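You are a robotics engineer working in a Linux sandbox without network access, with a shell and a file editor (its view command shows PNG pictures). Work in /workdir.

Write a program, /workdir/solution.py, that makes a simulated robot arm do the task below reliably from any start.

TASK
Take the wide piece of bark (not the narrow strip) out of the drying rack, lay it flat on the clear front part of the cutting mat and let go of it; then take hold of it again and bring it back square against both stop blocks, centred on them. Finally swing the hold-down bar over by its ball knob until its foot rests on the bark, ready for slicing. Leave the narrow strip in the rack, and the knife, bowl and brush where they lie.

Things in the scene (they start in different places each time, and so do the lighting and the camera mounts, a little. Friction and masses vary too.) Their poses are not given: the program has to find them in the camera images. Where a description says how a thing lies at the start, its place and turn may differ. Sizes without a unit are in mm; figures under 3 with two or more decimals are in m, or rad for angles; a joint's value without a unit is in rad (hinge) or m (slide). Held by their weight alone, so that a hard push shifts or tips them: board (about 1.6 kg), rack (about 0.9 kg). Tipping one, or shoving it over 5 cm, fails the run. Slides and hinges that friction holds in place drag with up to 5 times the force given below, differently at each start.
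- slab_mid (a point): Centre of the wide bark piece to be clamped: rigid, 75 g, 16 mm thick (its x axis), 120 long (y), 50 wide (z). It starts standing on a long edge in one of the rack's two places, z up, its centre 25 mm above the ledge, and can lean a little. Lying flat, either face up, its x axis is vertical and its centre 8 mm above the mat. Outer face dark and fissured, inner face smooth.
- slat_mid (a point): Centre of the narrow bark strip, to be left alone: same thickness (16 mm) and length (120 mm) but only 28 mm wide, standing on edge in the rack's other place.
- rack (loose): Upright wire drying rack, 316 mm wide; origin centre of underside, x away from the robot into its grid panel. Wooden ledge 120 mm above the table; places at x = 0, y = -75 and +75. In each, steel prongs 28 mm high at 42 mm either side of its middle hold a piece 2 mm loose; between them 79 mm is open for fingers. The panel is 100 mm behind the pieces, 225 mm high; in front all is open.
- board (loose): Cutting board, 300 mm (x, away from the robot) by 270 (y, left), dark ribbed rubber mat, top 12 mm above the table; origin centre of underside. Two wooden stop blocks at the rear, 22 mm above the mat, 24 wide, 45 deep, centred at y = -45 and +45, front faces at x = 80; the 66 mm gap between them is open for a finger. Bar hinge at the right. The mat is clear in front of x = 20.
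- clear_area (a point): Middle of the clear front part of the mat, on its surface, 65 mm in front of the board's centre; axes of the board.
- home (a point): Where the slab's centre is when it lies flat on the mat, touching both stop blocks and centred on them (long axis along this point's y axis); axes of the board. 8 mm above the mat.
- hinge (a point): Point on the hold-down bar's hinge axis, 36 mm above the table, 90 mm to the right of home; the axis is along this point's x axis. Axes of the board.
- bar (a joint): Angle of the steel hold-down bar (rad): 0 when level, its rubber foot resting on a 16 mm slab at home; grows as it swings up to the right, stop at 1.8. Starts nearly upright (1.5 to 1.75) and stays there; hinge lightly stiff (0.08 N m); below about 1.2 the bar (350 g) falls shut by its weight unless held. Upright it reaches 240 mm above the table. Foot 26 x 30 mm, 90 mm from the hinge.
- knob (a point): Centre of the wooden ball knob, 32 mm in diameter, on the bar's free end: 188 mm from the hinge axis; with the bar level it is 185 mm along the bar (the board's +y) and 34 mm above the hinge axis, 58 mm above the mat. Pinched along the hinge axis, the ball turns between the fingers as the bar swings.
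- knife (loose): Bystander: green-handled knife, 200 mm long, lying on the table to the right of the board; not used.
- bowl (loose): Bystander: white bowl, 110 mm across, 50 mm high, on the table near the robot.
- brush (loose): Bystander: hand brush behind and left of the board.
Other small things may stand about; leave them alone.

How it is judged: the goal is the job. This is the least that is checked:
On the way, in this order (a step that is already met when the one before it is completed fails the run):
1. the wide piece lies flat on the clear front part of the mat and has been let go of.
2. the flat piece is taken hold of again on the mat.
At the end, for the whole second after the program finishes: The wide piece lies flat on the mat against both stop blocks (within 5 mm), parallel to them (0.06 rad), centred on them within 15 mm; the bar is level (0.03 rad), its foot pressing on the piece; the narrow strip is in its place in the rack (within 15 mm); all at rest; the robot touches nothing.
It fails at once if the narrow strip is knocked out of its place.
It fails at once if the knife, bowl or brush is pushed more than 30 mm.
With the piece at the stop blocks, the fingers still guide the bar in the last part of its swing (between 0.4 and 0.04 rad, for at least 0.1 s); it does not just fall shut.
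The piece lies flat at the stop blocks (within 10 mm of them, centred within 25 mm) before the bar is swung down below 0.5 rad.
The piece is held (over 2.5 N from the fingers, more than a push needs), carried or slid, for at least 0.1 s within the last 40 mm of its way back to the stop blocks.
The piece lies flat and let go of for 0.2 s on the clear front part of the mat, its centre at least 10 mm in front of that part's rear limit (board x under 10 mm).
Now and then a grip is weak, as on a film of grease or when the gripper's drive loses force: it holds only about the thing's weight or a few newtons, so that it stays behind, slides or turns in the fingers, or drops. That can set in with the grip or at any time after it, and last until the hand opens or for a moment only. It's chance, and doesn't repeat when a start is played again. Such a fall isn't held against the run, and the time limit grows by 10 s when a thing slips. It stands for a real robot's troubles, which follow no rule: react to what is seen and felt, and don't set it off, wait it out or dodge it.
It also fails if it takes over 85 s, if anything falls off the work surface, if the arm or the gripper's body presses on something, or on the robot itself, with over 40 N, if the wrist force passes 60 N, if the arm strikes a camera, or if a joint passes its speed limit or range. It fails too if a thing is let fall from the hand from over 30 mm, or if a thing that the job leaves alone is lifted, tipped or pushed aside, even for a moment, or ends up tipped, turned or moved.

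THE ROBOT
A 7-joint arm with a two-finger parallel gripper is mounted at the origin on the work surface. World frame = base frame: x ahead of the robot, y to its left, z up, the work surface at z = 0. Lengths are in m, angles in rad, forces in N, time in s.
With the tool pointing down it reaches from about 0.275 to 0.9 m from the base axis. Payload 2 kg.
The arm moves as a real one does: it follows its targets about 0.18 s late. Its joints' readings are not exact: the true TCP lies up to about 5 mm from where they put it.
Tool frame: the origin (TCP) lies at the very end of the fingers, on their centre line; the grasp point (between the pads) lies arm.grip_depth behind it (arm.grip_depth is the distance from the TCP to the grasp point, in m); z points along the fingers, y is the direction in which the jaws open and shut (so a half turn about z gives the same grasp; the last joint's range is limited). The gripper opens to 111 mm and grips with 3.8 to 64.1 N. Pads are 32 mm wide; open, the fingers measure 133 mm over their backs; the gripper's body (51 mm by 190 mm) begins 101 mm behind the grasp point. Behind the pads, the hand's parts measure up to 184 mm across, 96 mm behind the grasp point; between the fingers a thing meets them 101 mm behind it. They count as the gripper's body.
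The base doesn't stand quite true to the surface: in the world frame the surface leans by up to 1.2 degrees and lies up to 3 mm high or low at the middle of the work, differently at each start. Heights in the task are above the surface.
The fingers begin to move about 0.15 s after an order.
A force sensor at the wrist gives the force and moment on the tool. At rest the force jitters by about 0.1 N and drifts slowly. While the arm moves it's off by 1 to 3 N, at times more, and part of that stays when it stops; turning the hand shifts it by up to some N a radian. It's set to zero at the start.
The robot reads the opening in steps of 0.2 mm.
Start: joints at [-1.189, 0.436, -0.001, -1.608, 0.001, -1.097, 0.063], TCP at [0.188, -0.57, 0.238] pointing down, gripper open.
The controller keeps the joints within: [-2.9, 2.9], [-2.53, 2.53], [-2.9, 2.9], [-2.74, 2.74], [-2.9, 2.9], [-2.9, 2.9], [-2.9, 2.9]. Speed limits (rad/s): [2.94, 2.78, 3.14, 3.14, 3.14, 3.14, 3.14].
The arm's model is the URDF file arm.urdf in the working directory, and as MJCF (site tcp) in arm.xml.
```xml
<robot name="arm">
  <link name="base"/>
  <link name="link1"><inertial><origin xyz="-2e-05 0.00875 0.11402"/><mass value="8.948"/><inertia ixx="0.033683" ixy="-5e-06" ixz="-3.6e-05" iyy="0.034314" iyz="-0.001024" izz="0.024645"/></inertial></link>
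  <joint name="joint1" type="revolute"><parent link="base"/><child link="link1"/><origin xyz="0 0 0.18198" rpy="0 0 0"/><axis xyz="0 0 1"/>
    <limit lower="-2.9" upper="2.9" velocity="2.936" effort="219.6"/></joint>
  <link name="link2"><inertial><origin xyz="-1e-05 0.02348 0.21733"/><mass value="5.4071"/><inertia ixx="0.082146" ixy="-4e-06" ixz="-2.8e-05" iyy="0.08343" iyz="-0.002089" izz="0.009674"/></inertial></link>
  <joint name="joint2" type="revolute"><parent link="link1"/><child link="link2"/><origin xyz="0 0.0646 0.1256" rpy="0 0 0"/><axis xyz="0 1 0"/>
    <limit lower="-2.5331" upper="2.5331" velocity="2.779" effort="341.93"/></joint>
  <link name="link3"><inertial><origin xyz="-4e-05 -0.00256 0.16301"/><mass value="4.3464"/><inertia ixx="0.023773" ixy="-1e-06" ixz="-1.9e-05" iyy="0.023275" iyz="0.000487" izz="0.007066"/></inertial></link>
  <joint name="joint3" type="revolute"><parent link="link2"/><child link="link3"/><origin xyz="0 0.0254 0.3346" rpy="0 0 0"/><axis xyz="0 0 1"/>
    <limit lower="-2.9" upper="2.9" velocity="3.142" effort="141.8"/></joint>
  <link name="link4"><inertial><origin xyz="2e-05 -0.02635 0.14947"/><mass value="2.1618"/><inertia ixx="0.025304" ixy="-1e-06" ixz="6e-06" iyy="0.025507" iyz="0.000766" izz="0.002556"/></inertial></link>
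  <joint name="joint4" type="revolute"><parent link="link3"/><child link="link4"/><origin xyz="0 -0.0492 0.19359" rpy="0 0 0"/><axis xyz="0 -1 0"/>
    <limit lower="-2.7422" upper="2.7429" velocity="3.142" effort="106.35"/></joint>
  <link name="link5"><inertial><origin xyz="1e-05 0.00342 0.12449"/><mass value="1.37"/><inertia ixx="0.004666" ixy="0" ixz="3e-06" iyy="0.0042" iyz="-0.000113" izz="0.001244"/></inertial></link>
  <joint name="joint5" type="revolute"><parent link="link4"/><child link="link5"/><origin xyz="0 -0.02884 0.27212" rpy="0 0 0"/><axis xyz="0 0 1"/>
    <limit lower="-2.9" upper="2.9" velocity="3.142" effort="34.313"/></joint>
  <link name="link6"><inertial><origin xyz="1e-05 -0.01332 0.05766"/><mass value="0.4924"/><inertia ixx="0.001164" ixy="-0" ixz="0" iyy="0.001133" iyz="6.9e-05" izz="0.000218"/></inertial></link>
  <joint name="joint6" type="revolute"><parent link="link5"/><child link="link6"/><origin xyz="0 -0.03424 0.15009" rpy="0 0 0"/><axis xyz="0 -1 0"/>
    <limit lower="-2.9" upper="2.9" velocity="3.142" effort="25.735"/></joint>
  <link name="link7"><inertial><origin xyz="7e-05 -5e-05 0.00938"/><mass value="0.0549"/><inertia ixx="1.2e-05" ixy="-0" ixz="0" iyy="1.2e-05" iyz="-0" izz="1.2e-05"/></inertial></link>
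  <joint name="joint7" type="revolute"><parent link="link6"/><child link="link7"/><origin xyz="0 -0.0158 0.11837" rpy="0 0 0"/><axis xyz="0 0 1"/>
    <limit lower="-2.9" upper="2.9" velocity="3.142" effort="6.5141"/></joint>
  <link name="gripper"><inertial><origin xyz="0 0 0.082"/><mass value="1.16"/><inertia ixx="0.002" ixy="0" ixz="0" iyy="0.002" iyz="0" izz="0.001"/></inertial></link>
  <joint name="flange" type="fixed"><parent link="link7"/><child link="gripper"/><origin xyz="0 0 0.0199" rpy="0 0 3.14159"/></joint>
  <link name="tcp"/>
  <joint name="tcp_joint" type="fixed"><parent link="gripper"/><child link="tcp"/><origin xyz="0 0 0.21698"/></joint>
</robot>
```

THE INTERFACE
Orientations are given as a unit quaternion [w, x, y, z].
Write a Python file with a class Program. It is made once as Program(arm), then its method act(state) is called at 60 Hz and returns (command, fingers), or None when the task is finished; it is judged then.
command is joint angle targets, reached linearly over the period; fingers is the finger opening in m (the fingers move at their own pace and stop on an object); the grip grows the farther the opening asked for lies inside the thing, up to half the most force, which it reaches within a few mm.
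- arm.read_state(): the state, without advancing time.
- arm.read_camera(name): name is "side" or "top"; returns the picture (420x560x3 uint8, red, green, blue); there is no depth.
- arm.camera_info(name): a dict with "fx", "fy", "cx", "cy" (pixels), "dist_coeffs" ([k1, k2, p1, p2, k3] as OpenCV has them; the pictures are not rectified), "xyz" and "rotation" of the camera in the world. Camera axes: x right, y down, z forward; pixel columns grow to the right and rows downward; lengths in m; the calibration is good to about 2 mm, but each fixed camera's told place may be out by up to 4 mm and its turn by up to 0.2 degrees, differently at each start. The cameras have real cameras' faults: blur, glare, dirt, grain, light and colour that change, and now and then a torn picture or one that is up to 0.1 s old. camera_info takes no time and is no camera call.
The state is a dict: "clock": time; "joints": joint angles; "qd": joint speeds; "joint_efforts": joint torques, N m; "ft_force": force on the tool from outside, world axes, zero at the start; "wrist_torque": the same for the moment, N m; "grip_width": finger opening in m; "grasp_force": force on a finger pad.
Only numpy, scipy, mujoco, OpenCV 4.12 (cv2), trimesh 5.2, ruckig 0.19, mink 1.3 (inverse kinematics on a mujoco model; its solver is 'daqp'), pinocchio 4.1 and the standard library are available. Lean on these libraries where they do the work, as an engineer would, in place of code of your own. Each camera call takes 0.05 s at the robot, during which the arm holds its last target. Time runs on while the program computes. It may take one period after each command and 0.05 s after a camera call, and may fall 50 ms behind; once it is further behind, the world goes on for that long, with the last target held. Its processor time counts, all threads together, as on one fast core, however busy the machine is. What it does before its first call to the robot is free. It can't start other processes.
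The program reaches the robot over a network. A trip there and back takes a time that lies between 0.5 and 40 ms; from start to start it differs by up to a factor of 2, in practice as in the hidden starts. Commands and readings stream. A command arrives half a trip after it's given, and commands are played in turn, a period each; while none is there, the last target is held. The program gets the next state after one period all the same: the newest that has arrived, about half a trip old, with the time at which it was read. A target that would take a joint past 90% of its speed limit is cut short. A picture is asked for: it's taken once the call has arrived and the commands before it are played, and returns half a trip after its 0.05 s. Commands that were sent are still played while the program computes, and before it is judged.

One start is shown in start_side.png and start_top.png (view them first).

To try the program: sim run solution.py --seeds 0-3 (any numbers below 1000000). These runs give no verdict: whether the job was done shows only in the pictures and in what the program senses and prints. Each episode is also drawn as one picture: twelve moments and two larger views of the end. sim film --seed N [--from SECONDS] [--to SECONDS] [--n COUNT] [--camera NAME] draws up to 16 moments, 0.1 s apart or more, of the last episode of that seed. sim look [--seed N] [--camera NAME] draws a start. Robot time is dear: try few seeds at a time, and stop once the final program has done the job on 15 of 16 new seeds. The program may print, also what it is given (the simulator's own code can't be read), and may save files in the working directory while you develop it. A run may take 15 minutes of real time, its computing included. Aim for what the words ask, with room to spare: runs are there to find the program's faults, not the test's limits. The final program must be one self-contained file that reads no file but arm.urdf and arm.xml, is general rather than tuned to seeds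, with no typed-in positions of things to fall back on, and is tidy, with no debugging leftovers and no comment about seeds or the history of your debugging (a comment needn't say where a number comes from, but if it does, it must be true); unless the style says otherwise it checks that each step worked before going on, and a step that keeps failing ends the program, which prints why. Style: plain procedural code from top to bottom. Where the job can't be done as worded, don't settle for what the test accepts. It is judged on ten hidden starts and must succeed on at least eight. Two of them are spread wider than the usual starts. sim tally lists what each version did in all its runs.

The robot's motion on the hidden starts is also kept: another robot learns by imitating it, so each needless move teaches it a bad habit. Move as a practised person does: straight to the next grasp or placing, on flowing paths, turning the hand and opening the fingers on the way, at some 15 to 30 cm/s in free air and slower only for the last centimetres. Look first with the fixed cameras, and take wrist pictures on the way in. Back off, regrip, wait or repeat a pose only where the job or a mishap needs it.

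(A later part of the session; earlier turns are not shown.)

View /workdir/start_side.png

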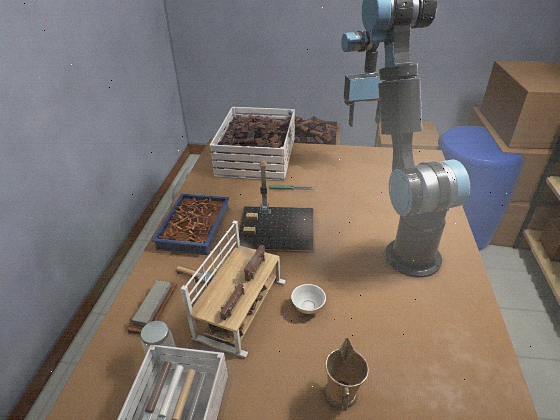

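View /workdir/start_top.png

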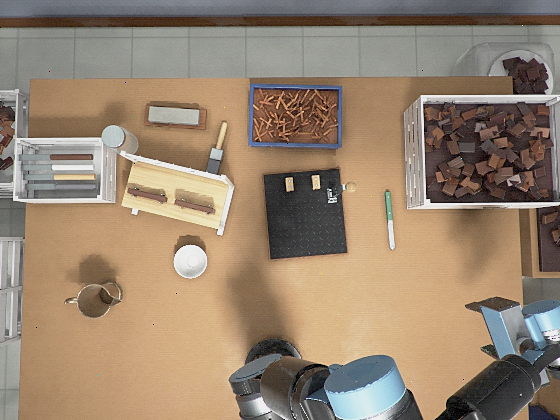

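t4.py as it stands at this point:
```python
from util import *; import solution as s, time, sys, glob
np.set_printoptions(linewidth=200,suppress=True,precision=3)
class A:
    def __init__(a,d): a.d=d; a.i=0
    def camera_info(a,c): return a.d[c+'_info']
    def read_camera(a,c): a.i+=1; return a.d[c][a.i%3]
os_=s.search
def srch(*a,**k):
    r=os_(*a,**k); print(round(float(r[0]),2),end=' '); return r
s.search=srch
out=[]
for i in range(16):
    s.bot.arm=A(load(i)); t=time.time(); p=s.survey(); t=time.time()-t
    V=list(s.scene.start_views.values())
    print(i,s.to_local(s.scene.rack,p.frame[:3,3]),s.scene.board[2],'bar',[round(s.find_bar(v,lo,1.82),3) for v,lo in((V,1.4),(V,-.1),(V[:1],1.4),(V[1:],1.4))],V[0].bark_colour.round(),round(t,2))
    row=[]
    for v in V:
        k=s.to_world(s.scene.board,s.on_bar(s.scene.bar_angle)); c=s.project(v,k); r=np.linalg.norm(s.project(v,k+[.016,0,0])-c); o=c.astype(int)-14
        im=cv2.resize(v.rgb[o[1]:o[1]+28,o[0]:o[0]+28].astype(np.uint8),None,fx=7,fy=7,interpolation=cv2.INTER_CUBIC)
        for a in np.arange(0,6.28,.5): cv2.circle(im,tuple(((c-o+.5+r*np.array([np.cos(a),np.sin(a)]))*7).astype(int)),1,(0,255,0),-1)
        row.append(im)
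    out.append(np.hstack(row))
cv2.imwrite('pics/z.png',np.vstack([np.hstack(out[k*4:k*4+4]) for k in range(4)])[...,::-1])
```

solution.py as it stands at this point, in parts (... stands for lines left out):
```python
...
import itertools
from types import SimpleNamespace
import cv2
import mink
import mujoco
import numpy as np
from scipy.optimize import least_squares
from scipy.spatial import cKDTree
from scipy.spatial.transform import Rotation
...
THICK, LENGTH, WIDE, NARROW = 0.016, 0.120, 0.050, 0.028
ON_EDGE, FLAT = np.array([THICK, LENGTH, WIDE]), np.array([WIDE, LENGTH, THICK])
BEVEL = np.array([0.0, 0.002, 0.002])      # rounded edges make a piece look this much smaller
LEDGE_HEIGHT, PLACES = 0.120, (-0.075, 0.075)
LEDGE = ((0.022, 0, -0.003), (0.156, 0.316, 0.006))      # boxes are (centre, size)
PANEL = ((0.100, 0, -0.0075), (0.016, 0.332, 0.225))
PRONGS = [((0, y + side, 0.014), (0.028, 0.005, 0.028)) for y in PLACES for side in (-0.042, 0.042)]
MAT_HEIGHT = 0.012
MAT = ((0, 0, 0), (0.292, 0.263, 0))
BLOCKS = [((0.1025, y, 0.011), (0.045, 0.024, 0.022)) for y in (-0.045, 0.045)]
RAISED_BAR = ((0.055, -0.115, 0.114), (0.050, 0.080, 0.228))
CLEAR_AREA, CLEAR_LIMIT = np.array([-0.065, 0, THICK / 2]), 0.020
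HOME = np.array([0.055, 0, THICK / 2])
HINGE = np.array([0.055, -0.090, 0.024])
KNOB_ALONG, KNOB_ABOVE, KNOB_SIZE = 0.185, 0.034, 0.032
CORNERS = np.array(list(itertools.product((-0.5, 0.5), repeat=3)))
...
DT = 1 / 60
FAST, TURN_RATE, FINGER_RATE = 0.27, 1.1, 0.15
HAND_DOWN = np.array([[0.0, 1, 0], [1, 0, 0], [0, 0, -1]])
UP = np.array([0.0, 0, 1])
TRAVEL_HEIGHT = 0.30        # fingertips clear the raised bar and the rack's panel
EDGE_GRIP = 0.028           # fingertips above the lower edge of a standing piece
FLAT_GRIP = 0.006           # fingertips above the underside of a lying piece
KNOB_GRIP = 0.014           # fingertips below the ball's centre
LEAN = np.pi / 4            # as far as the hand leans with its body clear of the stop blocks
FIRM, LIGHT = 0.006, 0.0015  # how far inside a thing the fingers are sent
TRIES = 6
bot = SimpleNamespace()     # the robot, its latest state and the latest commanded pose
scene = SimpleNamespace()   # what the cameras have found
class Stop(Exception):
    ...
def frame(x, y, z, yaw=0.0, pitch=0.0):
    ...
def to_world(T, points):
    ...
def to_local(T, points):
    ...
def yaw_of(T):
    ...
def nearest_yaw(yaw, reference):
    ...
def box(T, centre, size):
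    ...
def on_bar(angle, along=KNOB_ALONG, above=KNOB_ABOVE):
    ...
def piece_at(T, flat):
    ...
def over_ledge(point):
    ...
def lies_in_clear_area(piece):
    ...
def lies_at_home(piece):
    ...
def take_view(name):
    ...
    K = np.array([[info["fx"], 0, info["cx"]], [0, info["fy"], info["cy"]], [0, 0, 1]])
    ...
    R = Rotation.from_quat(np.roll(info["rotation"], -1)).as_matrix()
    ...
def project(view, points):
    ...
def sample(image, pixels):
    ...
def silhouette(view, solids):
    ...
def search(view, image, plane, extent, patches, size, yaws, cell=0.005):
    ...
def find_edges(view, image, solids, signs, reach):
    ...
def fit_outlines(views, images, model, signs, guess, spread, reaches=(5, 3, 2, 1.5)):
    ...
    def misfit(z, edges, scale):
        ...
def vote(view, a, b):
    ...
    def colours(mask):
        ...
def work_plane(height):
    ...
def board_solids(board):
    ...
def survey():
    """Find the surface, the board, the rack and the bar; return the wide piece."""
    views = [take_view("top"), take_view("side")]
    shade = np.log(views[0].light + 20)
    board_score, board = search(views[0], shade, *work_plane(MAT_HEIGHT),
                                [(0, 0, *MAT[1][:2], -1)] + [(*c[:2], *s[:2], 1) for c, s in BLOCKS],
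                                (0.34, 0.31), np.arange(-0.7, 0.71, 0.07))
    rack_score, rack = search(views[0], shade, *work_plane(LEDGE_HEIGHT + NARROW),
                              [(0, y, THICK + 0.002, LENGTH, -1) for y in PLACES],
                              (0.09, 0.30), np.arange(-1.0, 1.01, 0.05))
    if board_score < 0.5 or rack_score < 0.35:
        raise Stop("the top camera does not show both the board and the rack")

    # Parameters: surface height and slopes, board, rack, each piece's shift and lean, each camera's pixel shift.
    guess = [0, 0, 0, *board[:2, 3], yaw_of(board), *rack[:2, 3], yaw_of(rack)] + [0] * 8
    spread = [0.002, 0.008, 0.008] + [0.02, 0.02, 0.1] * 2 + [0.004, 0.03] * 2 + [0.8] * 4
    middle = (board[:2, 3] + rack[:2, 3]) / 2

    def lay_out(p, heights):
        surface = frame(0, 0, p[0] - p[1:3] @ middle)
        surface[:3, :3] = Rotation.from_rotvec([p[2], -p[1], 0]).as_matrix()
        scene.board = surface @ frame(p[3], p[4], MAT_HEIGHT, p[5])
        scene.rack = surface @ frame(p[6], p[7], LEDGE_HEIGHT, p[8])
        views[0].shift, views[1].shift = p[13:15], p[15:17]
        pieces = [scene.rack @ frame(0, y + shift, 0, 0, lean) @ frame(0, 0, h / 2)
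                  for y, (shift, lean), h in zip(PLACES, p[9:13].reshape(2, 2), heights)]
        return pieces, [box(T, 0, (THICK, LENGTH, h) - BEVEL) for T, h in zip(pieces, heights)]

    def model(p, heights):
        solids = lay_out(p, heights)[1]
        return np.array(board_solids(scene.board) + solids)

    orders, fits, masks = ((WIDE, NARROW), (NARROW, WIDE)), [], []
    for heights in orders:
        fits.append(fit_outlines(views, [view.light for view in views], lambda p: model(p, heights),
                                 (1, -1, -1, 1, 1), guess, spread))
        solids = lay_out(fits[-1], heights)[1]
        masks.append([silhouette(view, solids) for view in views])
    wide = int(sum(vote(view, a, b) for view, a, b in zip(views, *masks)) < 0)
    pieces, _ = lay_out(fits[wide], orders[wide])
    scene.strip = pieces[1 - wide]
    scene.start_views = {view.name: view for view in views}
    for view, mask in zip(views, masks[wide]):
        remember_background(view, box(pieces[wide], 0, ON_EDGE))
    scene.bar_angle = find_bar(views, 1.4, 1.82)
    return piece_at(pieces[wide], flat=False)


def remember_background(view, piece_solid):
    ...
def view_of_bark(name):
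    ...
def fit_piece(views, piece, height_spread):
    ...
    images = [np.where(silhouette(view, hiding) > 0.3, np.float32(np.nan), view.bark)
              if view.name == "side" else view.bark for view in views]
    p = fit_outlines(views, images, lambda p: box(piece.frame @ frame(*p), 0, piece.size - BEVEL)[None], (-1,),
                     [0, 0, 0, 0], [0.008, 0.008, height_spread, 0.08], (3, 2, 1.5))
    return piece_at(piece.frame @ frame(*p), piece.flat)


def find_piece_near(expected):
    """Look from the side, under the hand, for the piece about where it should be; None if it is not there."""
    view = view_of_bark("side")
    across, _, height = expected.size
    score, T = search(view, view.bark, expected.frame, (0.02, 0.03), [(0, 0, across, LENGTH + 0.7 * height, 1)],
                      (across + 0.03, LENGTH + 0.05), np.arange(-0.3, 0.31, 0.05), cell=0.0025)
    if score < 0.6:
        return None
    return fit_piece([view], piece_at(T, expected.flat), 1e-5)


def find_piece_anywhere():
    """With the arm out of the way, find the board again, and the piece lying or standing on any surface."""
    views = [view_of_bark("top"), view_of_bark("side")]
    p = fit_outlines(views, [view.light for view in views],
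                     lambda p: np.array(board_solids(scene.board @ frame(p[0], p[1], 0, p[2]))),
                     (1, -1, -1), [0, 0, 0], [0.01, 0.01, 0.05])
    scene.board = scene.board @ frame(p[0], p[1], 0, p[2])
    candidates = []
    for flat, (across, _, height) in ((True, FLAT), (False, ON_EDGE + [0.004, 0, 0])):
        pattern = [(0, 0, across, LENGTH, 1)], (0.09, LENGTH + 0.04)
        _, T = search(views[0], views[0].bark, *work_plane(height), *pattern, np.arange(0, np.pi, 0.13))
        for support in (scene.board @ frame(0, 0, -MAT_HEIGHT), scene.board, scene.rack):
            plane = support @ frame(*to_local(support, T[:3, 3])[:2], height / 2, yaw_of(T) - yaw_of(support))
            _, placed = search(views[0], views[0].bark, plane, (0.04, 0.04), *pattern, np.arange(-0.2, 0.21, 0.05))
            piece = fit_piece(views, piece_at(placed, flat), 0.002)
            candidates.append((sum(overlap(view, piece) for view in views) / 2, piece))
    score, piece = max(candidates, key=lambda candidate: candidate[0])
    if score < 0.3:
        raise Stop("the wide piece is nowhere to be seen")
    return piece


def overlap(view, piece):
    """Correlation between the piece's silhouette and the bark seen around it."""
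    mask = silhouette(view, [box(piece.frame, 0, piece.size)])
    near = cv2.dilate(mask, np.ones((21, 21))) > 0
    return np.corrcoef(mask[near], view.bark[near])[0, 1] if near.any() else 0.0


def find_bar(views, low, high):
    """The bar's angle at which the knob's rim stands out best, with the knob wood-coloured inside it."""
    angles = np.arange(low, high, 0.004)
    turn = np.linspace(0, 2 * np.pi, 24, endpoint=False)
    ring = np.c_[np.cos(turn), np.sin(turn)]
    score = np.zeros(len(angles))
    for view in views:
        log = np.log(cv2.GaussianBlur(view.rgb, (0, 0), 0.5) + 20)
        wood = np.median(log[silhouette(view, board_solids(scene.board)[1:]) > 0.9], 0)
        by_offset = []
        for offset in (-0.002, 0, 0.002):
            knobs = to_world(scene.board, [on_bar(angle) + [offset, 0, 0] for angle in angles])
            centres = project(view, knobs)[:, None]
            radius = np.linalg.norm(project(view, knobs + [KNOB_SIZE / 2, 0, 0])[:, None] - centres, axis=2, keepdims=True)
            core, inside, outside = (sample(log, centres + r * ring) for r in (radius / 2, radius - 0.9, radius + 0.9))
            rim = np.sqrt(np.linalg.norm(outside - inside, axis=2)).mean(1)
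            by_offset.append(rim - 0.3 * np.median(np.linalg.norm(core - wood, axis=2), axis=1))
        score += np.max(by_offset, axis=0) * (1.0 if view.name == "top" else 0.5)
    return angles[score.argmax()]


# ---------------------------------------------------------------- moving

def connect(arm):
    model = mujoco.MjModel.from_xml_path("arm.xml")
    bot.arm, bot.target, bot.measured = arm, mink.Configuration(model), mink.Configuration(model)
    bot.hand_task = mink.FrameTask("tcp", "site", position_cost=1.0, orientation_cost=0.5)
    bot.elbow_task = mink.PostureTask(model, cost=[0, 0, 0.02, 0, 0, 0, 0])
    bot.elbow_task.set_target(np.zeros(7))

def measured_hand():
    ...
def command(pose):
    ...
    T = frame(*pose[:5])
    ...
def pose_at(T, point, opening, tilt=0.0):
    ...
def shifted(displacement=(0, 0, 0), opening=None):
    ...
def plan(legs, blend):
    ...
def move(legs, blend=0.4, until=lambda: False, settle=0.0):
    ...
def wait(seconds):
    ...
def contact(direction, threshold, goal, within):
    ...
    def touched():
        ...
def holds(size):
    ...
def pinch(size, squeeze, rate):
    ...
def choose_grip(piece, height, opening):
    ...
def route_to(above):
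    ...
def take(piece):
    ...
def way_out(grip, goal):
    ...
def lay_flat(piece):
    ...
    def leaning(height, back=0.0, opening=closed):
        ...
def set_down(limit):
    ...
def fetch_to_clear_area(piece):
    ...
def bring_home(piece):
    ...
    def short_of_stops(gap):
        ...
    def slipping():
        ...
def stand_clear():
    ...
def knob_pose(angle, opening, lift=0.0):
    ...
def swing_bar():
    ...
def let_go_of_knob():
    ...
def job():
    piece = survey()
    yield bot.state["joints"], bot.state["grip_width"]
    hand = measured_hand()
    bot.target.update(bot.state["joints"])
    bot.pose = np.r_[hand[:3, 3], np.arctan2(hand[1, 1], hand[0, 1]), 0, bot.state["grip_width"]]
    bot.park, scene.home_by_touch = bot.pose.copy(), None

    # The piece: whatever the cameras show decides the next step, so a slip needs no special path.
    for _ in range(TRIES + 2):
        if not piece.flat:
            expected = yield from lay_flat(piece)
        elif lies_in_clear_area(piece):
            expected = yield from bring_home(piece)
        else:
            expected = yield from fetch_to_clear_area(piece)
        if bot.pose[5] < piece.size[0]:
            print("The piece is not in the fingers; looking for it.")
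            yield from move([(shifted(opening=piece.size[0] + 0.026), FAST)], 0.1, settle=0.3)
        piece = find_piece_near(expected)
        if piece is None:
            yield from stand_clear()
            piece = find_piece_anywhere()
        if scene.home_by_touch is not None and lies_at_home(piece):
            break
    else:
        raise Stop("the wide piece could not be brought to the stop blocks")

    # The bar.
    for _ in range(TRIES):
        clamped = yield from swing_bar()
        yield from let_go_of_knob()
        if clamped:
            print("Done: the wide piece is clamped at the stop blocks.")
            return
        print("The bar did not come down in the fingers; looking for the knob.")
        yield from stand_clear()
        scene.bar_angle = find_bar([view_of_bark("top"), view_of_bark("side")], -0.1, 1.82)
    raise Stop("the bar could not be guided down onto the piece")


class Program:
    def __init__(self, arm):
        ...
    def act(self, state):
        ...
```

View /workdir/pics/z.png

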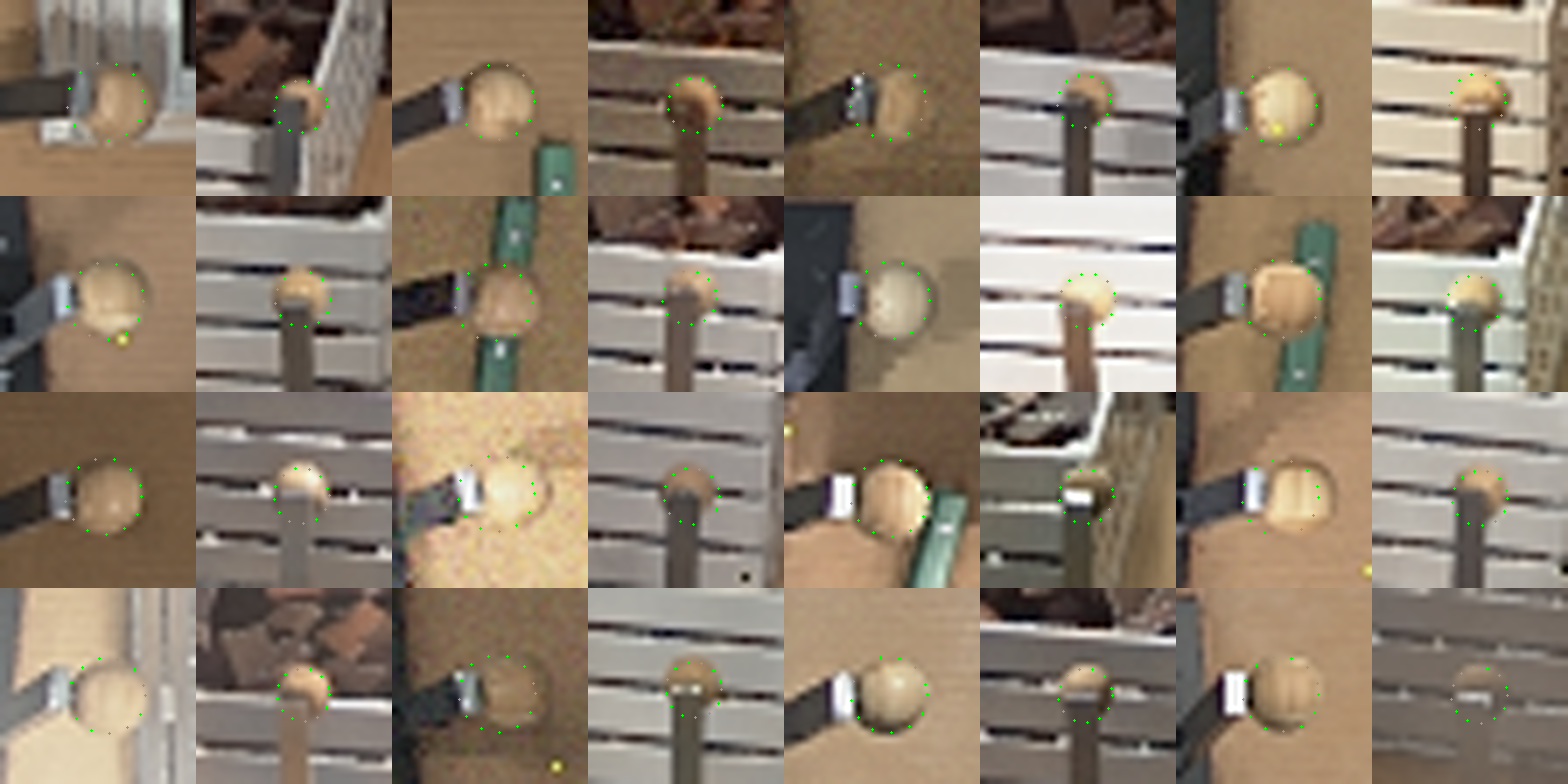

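```bash
cd /workdir; python - <<'E'
s=open('solution.py').read()
a=s.index('def find_bar('); b=s.index('# ---------------------------------------------------------------- moving')
s=s[:a]+'''def find_bar(views, low, high):
    """The bar's angle at which the knob's place shows a disc of the stop blocks' wood with a rim all round."""
    angles = np.arange(low, high, 0.004)
    turn = np.linspace(0, 2 * np.pi, 32, endpoint=False)
    ring = np.c_[np.cos(turn), np.sin(turn)]
    score = np.zeros(len(angles))
    for view in views:
        log = np.log(cv2.GaussianBlur(view.rgb, (0, 0), 0.5) + 20)
        warmth = log[..., 0] - log[..., 2]
        wood = np.median(warmth[silhouette(view, board_solids(scene.board)[1:]) > 0.9])
        by_offset = []
        for offset in (-0.002, 0, 0.002):
            knobs = to_world(scene.board, [on_bar(angle) + [offset, 0, 0] for angle in angles])
            centres = project(view, knobs)[:, None]
            edge = project(view, knobs + [KNOB_SIZE / 2, 0, 0])[:, None]
            radius = np.linalg.norm(edge - centres, axis=2, keepdims=True)
            inside, on, outside = (sample(log, centres + (radius + d) * ring) for d in (-1.3, -0.2, 0.9))
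            rim = np.linalg.norm(outside - on, axis=2) + np.linalg.norm(on - inside, axis=2)
            disc = np.hstack([sample(warmth, centres + r * ring) for r in (radius / 2, radius - 1.0)])
            by_offset.append(np.tanh(rim / 0.25).mean(1) - np.clip(1 - disc / wood, 0, 1).mean(1))
        score += np.max(by_offset, axis=0) * (1.0 if view.name == "top" else 0.5)
    return angles[score.argmax()]


'''+s[b:]
open('solution.py','w').write(s)
E
sed -i 's/round(s.find_bar(v,lo,1.82),3)/round(float(s.find_bar(v,lo,1.82)),3)/' t4.py; OMP_NUM_THREADS=1 python t4.py | sed 's/\[.*bar//'
```

View /workdir/pics/z.png

```text
0.89 0.7 0  [1.816, 1.816, 1.82, 1.816] [103.  75.  65.] 0.58
0.82 0.64 1  [1.724, 1.724, 1.724, 1.736] [93. 71. 63.] 0.58
0.85 0.74 2  [1.652, 1.652, 1.652, 1.744] [74. 53. 45.] 0.57
0.87 0.65 3  [1.52, 1.52, 1.52, 1.58] [98. 74. 65.] 0.51
0.91 0.62 4  [1.528, 1.528, 1.528, 1.592] [97. 72. 67.] 0.42
0.85 0.66 5  [1.752, 1.752, 1.752, 1.82] [77. 55. 47.] 0.53
0.91 0.76 6  [1.508, 1.508, 1.508, 1.4] [99. 78. 74.] 0.53
0.88 0.66 7  [1.572, 1.572, 1.572, 1.648] [94. 70. 60.] 0.55
0.88 0.79 8  [1.732, 1.732, 1.732, 1.82] [72. 50. 43.] 0.56
0.88 0.69 9  [1.68, 1.68, 1.68, 1.684] [144. 114. 100.] 0.54
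0.87 0.75 10  [1.592, 1.592, 1.588, 1.744] [116.  82.  71.] 0.51
0.88 0.72 11  [1.66, 1.66, 1.66, 1.696] [111.  82.  74.] 0.55
0.69 0.67 12  [1.544, 1.544, 1.544, 1.668] [181. 165. 158.] 0.54
0.88 0.69 13  [1.636, 1.636, 1.636, 1.68] [82. 62. 55.] 0.51
0.82 0.59 14  [1.664, 1.664, 1.664, 1.82] [105.  85.  78.] 0.53
0.86 0.74 15  [1.604, 1.048, 1.604, 1.728] [104.  79.  70.] 0.56
```

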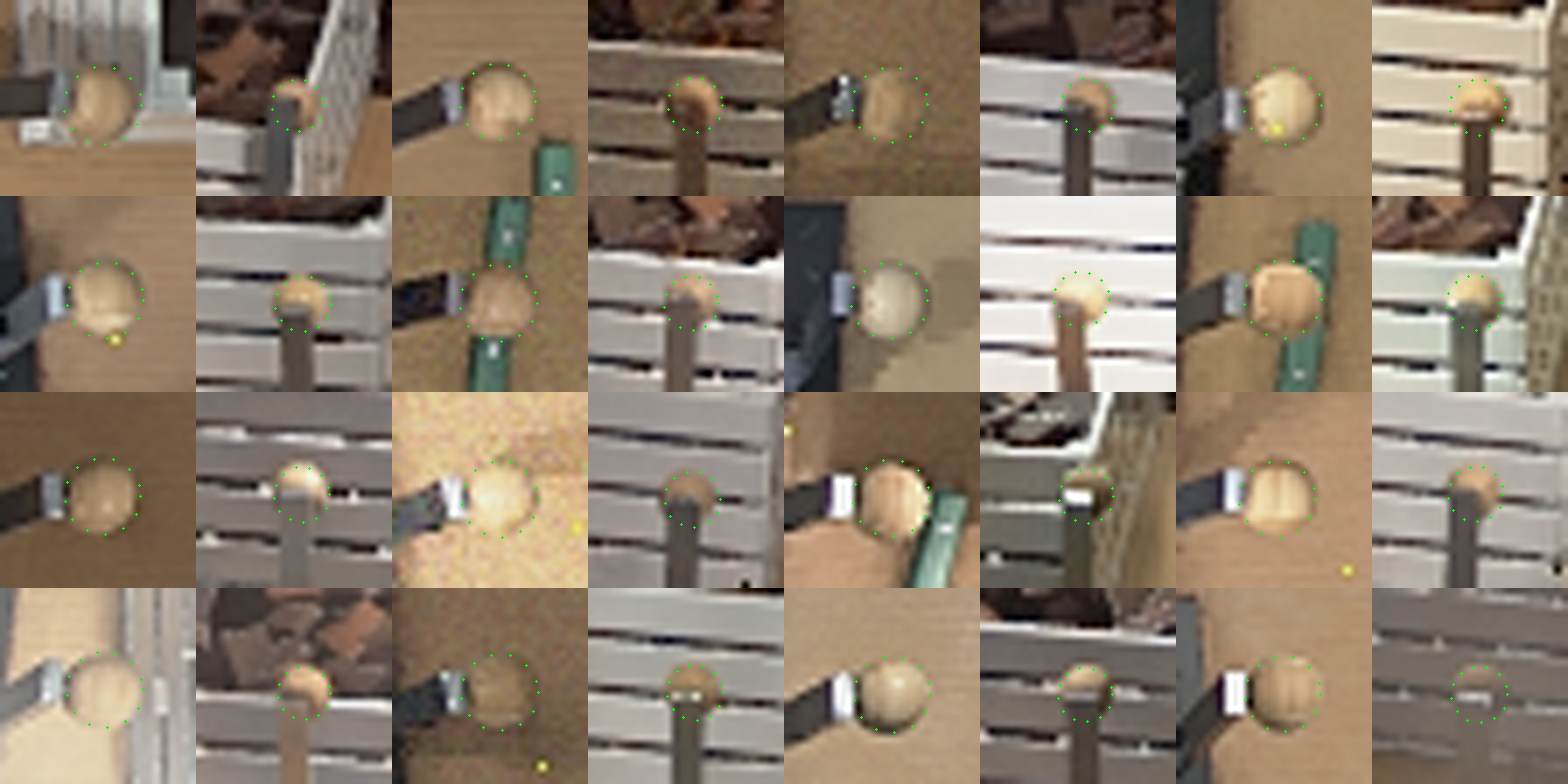

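```bash
cd /workdir; python - <<'E'
s=open('solution.py').read()
s=s.replace('''def find_bar(views, low, high):
    """The bar's angle at which the knob's place shows a disc of the stop blocks' wood with a rim all round."""
    angles = np.arange(low, high, 0.004)
''','''def knob_scores(views, angles):
    """For each angle of the bar, how well the knob's place shows a wood-coloured disc with a rim all round."""
''')
s=s.replace('''    return angles[score.argmax()]
''','''    return score


def find_bar_again():
    """The bar's angle, wherever it has stopped. What looked like a knob low down at the start is discounted."""
    angles = np.arange(-0.1, 1.82, 0.004)
    lookalikes = np.maximum(knob_scores(scene.start_views.values(), angles), 0) * (angles < 1.3)
    score = knob_scores([view_of_bark("top"), view_of_bark("side")], angles) - 0.6 * lookalikes
    return angles[score.argmax()]
''')
s=s.replace("    scene.bar_angle = find_bar(views, 1.4, 1.82)\n","    upright = np.arange(1.35, 1.82, 0.004)\n    scene.bar_angle = upright[knob_scores(views, upright).argmax()]\n")
s=s.replace('find_bar([view_of_bark("top"), view_of_bark("side")], -0.1, 1.82)','find_bar_again()')
s=s.replace('''    for view, mask in zip(views, masks[wide]):
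''','''    for view in views:
''')
open('solution.py','w').write(s)
E
cat > hooks.py <<'E'

# ===== dev hooks
import pickle, os, inspect
np.set_printoptions(linewidth=200,suppress=True,precision=1)
LOG=[]; SN=[]; TAG=['']
def _t(): return '%.2f'%bot.state['clock']
def _loc(p):
    if p is None: return None
    return (p.flat, to_local(scene.board,p.frame[:3,3])*1e3, round(float(nearest_yaw(yaw_of(p.frame)-yaw_of(scene.board),0)),3))
def _wrapg(n):
    f=globals()[n]
    def g(*a,**k):
        TAG.append(n); t0=len(LOG); r=yield from f(*a,**k); TAG.pop()
        F=np.array([l['ft_force'] for l in LOG[t0:]] or [[0,0,0]])
        print(_t(),n,r if isinstance(r,(bool,np.bool_)) else (r is not None),to_local(scene.board,bot.pose[:3])*1e3,'Fmax',np.abs(F-F[0]).max(0),'w %.1f g %.1f'%(bot.state['grip_width']*1e3,bot.state['grasp_force']))
        return r
    globals()[n]=g
for n in 'take pinch lay_flat set_down bring_home fetch_to_clear_area stand_clear swing_bar'.split(): _wrapg(n)
def _wrapf(n,fmt):
    f=globals()[n]
    def g(*a,**k):
        r=f(*a,**k); print(_t(),n,fmt(r)); 
        if n.startswith('find_piece'): SN.append((n,LAST[-2 if 'any' in n else -1:],r,a,dict(vars(scene))))
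        return r
    globals()[n]=g
SC=[]; LAST=[]
_s=search
def search(*a,**k):
    r=_s(*a,**k); SC.append(round(float(r[0]),2)); return r
_v=view_of_bark
def view_of_bark(n):
    v=_v(n); LAST.append(v); return v
_wrapf('find_piece_near',lambda r:(SC[-1],_loc(r))); _wrapf('find_piece_anywhere',_loc); _wrapf('find_bar_again',lambda r:r)
_wrapf('survey',lambda r:(SC[-2:],'rack',to_local(scene.rack,r.frame[:3,3])*1e3,scene.rack[:2,3]*1e3,round(float(yaw_of(scene.rack)),2),'board',scene.board[:2,3]*1e3,round(float(yaw_of(scene.board)),2),'bar %.2f'%scene.bar_angle))
_c=contact
def contact(d,th,goal,w):
    f=_c(d,th,goal,w)
    def g():
        r=f()
        if r: print(_t(),'  contact',TAG[-1],'miss %.1f'%((bot.pose[:3]-goal[:3])@d*1e3))
        return r
    return g
_P=Program
class Program(_P):
    def act(self,state):
        r=_P.act(self,state)
        if r is None:
            n='logs/%d.pkl'%os.getpid(); pickle.dump((LOG,SN,dict(vars(scene))),open(n,'wb')); print(n)
        elif hasattr(bot,'pose'):
            LOG.append(dict(state,pose=bot.pose.copy(),tcp=measured_hand()[:3,3],tag=TAG[-1],q=r[0]))
            r=FAULT(r)
        return r
def FAULT(r): return r
E
mkdir -p logs; cat solution.py hooks.py > dev.py; sim run dev.py --seeds 0-2
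```

```text
seed 0: ran (50.58 s, 0.27 s of it while the program computed)
  peaks (forces smoothed over 0.04 s; joint_speed as a share of its limit): {'wrist_N': 37.01, 'joint_speed': 0.47}
  printed:
    0.00 survey ([0.89, 0.7], 'rack', array([  0.2, -75.3,  25. ]), array([448.8, 344.1]), 0.41, 'board', array([ 497.9, -253.7]), -0.15, 'bar 1.82')
    6.05 pinch True [-96.4 521.9 136. ] Fmax [0.4 0.7 0.6] w 16.0 g 32.1
    6.05 take True [-96.4 521.9 136. ] Fmax [ 8.1 12.6  2.4] w 16.0 g 32.1
    9.53   contact lay_flat miss 1.8
    11.40 lay_flat True [-65.   0.  43.] Fmax [ 8.1 12.6 16.6] w 71.7 g 0.0
    11.40 find_piece_near (0.85, (True, array([-63.9,  -3.2,   8. ]), 0.024))
    13.38 pinch True [-63.9  -3.2   6. ] Fmax [0.6 0.3 0.6] w 49.9 g 10.4
    13.38 take True [-63.9  -3.2   6. ] Fmax [1.5 1.1 1.1] w 49.9 g 10.4
    16.24   contact set_down miss 1.7
    16.71 set_down False [63.8  0.3  5.7] Fmax [ 6.3  3.9 23.4] w 71.3 g 0.0
    16.71 bring_home True [63.8  0.3  5.7] Fmax [ 9.3  4.9 24.3] w 71.3 g 0.0
    16.71 find_piece_near (0.77, (True, array([68.9, -4. ,  8. ]), 0.026))
    19.99 pinch True [63.6 -4.2  6. ] Fmax [ 8.4  4.8 19.4] w 50.3 g 17.8
    19.99 take True [63.6 -4.2  6. ] Fmax [ 8.3  4.3 19.1] w 50.3 g 17.8
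    22.73   contact set_down miss 5.3
    23.19 set_down False [-64.9   0.1   6.3] Fmax [ 3.   5.2 42.4] w 71.3 g 0.0
    23.19 fetch_to_clear_area True [-64.9   0.1   6.3] Fmax [ 8.3  5.3 40.8] w 71.3 g 0.0
    23.19 find_piece_near (0.86, (True, array([-61.3,   6.2,   8. ]), 0.002))
    25.22 pinch True [-61.3   6.2   6. ] Fmax [0.6 0.2 0.3] w 49.9 g 9.1
    25.22 take True [-61.3   6.2   6. ] Fmax [1.  0.6 0.8] w 49.9 g 9.1
    28.08   contact set_down miss 1.8
    28.55 set_down False [64.   0.2  5.7] Fmax [ 6.4  5.4 24.7] w 71.3 g 0.0
    28.55 bring_home True [64.   0.2  5.7] Fmax [10.4  6.  25.1] w 71.3 g 0.0
    28.55 find_piece_near (0.77, (True, array([68.7, -5.2,  8. ]), 0.018))
    31.83 pinch True [64.1 -5.3  6. ] Fmax [ 8.8  3.8 20.6] w 50.3 g 7.7
    31.83 take True [64.1 -5.3  6. ] Fmax [ 8.6  3.6 20.9] w 50.3 g 7.7
    34.58   contact set_down miss 5.1
    35.05 set_down False [-64.9   0.1   6.1] Fmax [ 2.1  7.5 43.6] w 71.3 g 0.0
    35.05 fetch_to_clear_area True [-64.9   0.1   6.1] Fmax [ 8.6  7.5 42.6] w 71.3 g 0.0
    35.05 find_piece_near (0.87, (True, array([-61.4,   5.8,   8. ]), 0.013))
    37.08 pinch True [-61.4   5.8   6. ] Fmax [0.4 0.2 0.6] w 49.9 g 11.7
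    37.08 take True [-61.4   5.8   6. ] Fmax [0.9 0.8 1. ] w 49.9 g 11.7
    38.21   contact bring_home miss -12.6
    38.49   contact set_down miss 6.1
    38.96 set_down False [43.7 -1.2 10.4] Fmax [ 9.3  5.4 24. ] w 71.3 g 0.0
    38.96 bring_home True [43.7 -1.2 10.4] Fmax [17.5  4.9 29.2] w 71.3 g 0.0
    38.96 find_piece_near (0.78, (True, array([46.6, -0.7,  8. ]), -0.005))
    41.86 pinch True [46.6 -0.8  6. ] Fmax [1.  0.5 1. ] w 49.9 g 7.2
    41.86 take True [46.6 -0.8  6. ] Fmax [1.1 0.8 1. ] w 49.9 g 7.2
    42.41 fetch_to_clear_area True [45.  -0.1 49.7] Fmax [1.2 0.8 1.7] w 44.7 g 0.0
    The piece is not in the fingers; looking for it.
    43.02 find_piece_near (0.77, (True, array([47.4, -0.6,  8. ]), -0.028))
    45.93 pinch True [47.4 -0.6  6. ] Fmax [0.5 0.3 0.6] w 49.9 g 14.3
    45.93 take True [47.4 -0.6  6. ] Fmax [0.8 0.9 1. ] w 49.9 g 14.3
    48.58   contact set_down miss 5.8
    49.05 set_down False [-65.   -0.    6.8] Fmax [ 4.   5.7 46.6] w 71.3 g 0.0
    49.05 fetch_to_clear_area True [-65.   -0.    6.8] Fmax [ 4.   5.8 45. ] w 71.3 g 0.0
    49.05 find_piece_near (0.86, (True, array([-61.8,  -0.4,   8. ]), 0.045))
    Stopped: the wide piece could not be brought to the stop blocks.
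    logs/11772.pkl
seed 1: ran (60.65 s, 0.51 s of it while the program computed)
  peaks (forces smoothed over 0.04 s; joint_speed as a share of its limit): {'wrist_N': 42.92, 'joint_speed': 0.45}
  printed:
    0.00 survey ([0.91, 0.62], 'rack', array([-0.1, 71.7, 25. ]), array([465. , 303.1]), -0.46, 'board', array([ 492.4, -161.1]), 0.08, 'bar 1.53')
    6.42 pinch True [ 44.6 527.3 136. ] Fmax [0.3 0.6 0.9] w 16.0 g 23.8
    6.42 take True [ 44.6 527.3 136. ] Fmax [3.5 7.6 3.2] w 16.0 g 23.8
    9.98   contact lay_flat miss 5.0
    11.85 lay_flat True [-65.  -0.  43.] Fmax [ 7.2  8.9 18.9] w 71.3 g 0.0
    11.85 find_piece_near (0.83, (True, array([-66.1,  -4.1,   8. ]), 0.033))
    13.86 pinch True [-66.1  -4.1   6. ] Fmax [0.7 0.3 0.4] w 49.9 g 31.9
    13.86 take True [-66.1  -4.1   6. ] Fmax [2.  0.9 1.5] w 49.9 g 31.9
    17.26 set_down False [67. -0.  4.] Fmax [8.  2.  5.5] w 70.8 g 0.0
    17.26 bring_home True [67. -0.  4.] Fmax [7.3 2.  5.7] w 70.8 g 0.0
    17.26 find_piece_near (0.62, (True, array([63.8,  5. ,  8. ]), -0.013))
    20.22 pinch True [63.8  4.9  6. ] Fmax [6.  0.2 2.1] w 49.7 g 32.2
    20.22 take True [63.8  4.9  6. ] Fmax [5.9 0.7 2.1] w 49.7 g 32.2
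    22.80   contact set_down miss 7.7
    23.27 set_down False [-65.   -0.1   8.7] Fmax [ 3.4  6.9 50.9] w 70.8 g 0.0
    23.27 fetch_to_clear_area True [-65.   -0.1   8.7] Fmax [ 5.9  6.3 50. ] w 70.8 g 0.0
    23.27 find_piece_near (0.84, (True, array([-63.7,  -3.9,   8. ]), 0.024))
    25.29 pinch True [-63.7  -3.9   6. ] Fmax [0.7 0.3 0.5] w 49.9 g 31.9
    25.29 take True [-63.7  -3.9   6. ] Fmax [0.8 1.5 0.9] w 49.9 g 31.9
    28.68 set_down False [67. -0.  4.] Fmax [7.6 1.3 5.8] w 70.8 g 0.0
    28.68 bring_home True [67. -0.  4.] Fmax [8.9 1.5 7.1] w 70.8 g 0.0
    28.68 find_piece_near (0.61, (True, array([63.5,  3.6,  8. ]), -0.015))
    31.63 pinch True [63.5  3.6  6. ] Fmax [0.6 0.3 0.3] w 49.7 g 32.2
    31.63 take True [63.5  3.6  6. ] Fmax [0.7 0.9 1. ] w 49.7 g 32.2
    34.47   contact set_down miss 4.0
    34.93 set_down False [-65.    0.1   5. ] Fmax [ 1.7  5.9 41.2] w 70.8 g 0.0
    34.93 fetch_to_clear_area True [-65.    0.1   5. ] Fmax [ 2.3  5.4 40.4] w 70.8 g 0.0
    34.93 find_piece_near (0.84, (True, array([-63.7,  -3.4,   8. ]), 0.025))
    36.99 pinch True [-63.7  -3.4   6. ] Fmax [0.5 0.2 0.3] w 49.9 g 32.0
    36.99 take True [-63.7  -3.4   6. ] Fmax [0.6 0.6 1.1] w 49.9 g 32.0
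    40.38 set_down False [67. -0.  4.] Fmax [8.  2.8 8.6] w 70.8 g 0.0
    40.38 bring_home True [67. -0.  4.] Fmax [9.4 1.6 9.6] w 70.8 g 0.0
    40.38 find_piece_near (0.6, None)
    44.28 stand_clear False [-336.8 -381.9  291. ] Fmax [2.7 2.2 2.3] w 74.1 g 0.0
    44.28 find_piece_anywhere (True, array([55.9,  5.6,  8.8]), -0.004)
    50.37 pinch True [55.9  5.6  6.8] Fmax [6.4 1.3 1.6] w 49.7 g 32.2
    50.37 take True [55.9  5.6  6.8] Fmax [5.7 2.5 2.8] w 49.7 g 32.2
    53.15   contact set_down miss 4.5
    53.62 set_down False [-64.9   0.1   5.5] Fmax [ 1.6  5.4 42.8] w 70.8 g 0.0
    53.62 fetch_to_clear_area True [-64.9   0.1   5.5] Fmax [ 5.7  5.3 42.2] w 70.8 g 0.0
    53.62 find_piece_near (0.84, (True, array([-63.3,  -4.7,   8. ]), 0.026))
    55.67 pinch True [-63.3  -4.7   6. ] Fmax [0.8 0.1 0.3] w 49.9 g 32.0
    55.67 take True [-63.3  -4.7   6. ] Fmax [0.9 1.1 0.9] w 49.9 g 32.0
    59.06 set_down False [67. -0.  4.] Fmax [7.9 1.8 5.7] w 70.8 g 0.0
    59.06 bring_home True [67. -0.  4.] Fmax [8.8 1.8 7.3] w 70.8 g 0.0
    59.06 find_piece_near (0.63, (True, array([62.6, -4. ,  8. ]), -0.006))
    Stopped: the wide piece could not be brought to the stop blocks.
    logs/11776.pkl
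seed 2: ran (41.53 s, 0.37 s of it while the program computed)
  peaks (forces smoothed over 0.04 s; joint_speed as a share of its limit): {'wrist_N': 42.2, 'joint_speed': 0.5}
  printed:
    0.00 survey ([0.85, 0.74], 'rack', array([  0.2, -75.8,  25. ]), array([443.3, 167.2]), -0.02, 'board', array([ 586.9, -188. ]), -0.12, 'bar 1.65')
    5.70 pinch True [-183.4  260.1  136. ] Fmax [4.5 1.6 4.1] w 16.0 g 25.1
    5.70 take True [-183.4  260.1  136. ] Fmax [7.1 3.8 4.1] w 16.0 g 25.1
    8.57   contact lay_flat miss -1.1
    10.43 lay_flat True [-65.  -0.  43.] Fmax [ 7.1  3.8 12.2] w 71.7 g 0.0
    10.43 find_piece_near (0.88, (True, array([-53.8,  -0. ,   8. ]), 0.001))
    12.41 pinch True [-53.7  -0.1   6. ] Fmax [0.3 0.2 0.3] w 49.9 g 5.8
    12.41 take True [-53.7  -0.1   6. ] Fmax [2.  0.8 1.3] w 49.9 g 5.8
    15.21   contact set_down miss 2.3
    15.68 set_down False [63.5 -0.1  6.3] Fmax [ 6.2  4.1 23.3] w 71.3 g 0.0
    15.68 bring_home True [63.5 -0.1  6.3] Fmax [10.1  4.9 23. ] w 71.3 g 0.0
    15.68 find_piece_near (0.8, (True, array([78.5, -4.5,  8. ]), 0.055))
    17.48   contact take miss 7.5
    18.39 pinch False [78.6 -4.3 15.5] Fmax [ 1.4  1.9 15.8] w 44.3 g 0.0
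    18.39 take False [78.6 -4.3 15.5] Fmax [ 1.4  1.7 18.3] w 44.3 g 0.0
    18.39 fetch_to_clear_area True [78.6 -4.3 15.5] Fmax [ 1.4  1.7 18.3] w 44.3 g 0.0
    The piece is not in the fingers; looking for it.
    19.01 find_piece_near (0.77, (True, array([78.7, -4.8,  8. ]), 0.071))
    20.68   contact take miss 7.7
    21.60 pinch False [78.8 -4.5 15.7] Fmax [ 1.1  3.1 15.1] w 44.3 g 0.0
    21.60 take False [78.8 -4.5 15.7] Fmax [ 1.   3.2 17.6] w 44.3 g 0.0
    21.60 fetch_to_clear_area True [78.8 -4.5 15.7] Fmax [ 1.   3.2 17.6] w 44.3 g 0.0
    The piece is not in the fingers; looking for it.
    22.22 find_piece_near (0.77, (True, array([76. , -4.4,  8. ]), 0.005))
    25.42 pinch True [63.9 -4.5  6. ] Fmax [8.1 1.1 6.7] w 49.7 g 32.2
    25.42 take True [63.9 -4.5  6. ] Fmax [8.3 1.  6.7] w 49.7 g 32.2
    28.15   contact set_down miss 5.4
    28.62 set_down False [-64.9   0.1   6.4] Fmax [ 3.9  4.  36.9] w 71.3 g 0.0
    28.62 fetch_to_clear_area True [-64.9   0.1   6.4] Fmax [ 8.3  4.5 34.9] w 71.3 g 0.0
    28.62 find_piece_near (0.88, (True, array([-51.4,   4. ,   8. ]), 0.031))
    29.69   contact take miss 7.1
    30.77 pinch False [-64.1   3.7  15. ] Fmax [ 4.3  5.1 28.6] w 44.5 g 0.0
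    30.77 take False [-64.1   3.7  15. ] Fmax [ 5.8  6.5 52.3] w 44.5 g 0.0
    30.77 bring_home True [-64.1   3.7  15. ] Fmax [ 5.8  6.5 52.3] w 44.5 g 0.0
    The piece is not in the fingers; looking for it.
    31.39 find_piece_near (0.88, (True, array([-51.9,   4.2,   8. ]), -0.0))
    33.38 pinch True [-51.9   4.2   6. ] Fmax [0.9 0.3 0.8] w 49.9 g 5.9
    33.38 take True [-51.9   4.2   6. ] Fmax [1.4 1.1 1.3] w 49.9 g 5.9
    36.12   contact set_down miss 2.3
    36.59 set_down False [63.5  0.1  6.3] Fmax [ 7.1  3.3 23.4] w 71.3 g 0.0
    36.59 bring_home True [63.5  0.1  6.3] Fmax [12.7  4.1 24.1] w 71.3 g 0.0
    36.59 find_piece_near (0.8, (True, array([78.2, -4. ,  8. ]), 0.051))
    38.38   contact take miss 7.4
    39.30 pinch False [78.3 -3.9 15.4] Fmax [ 1.2  1.6 15.4] w 44.3 g 0.0
    39.30 take False [78.3 -3.9 15.4] Fmax [ 1.6  1.6 18.3] w 44.3 g 0.0
    39.30 fetch_to_clear_area True [78.3 -3.9 15.4] Fmax [ 1.6  1.6 18.3] w 44.3 g 0.0
    The piece is not in the fingers; looking for it.
    39.92 find_piece_near (0.77, (True, array([77.8, -4.1,  8. ]), 0.05))
    Stopped: the wide piece could not be brought to the stop blocks.
    logs/11777.pkl
seed 0 drawn, picture: /workdir/pics/film_20_0.png
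seed 1 drawn, picture: /workdir/pics/film_20_1.png
seed 2 drawn, picture: /workdir/pics/film_20_2.png
3 run
```

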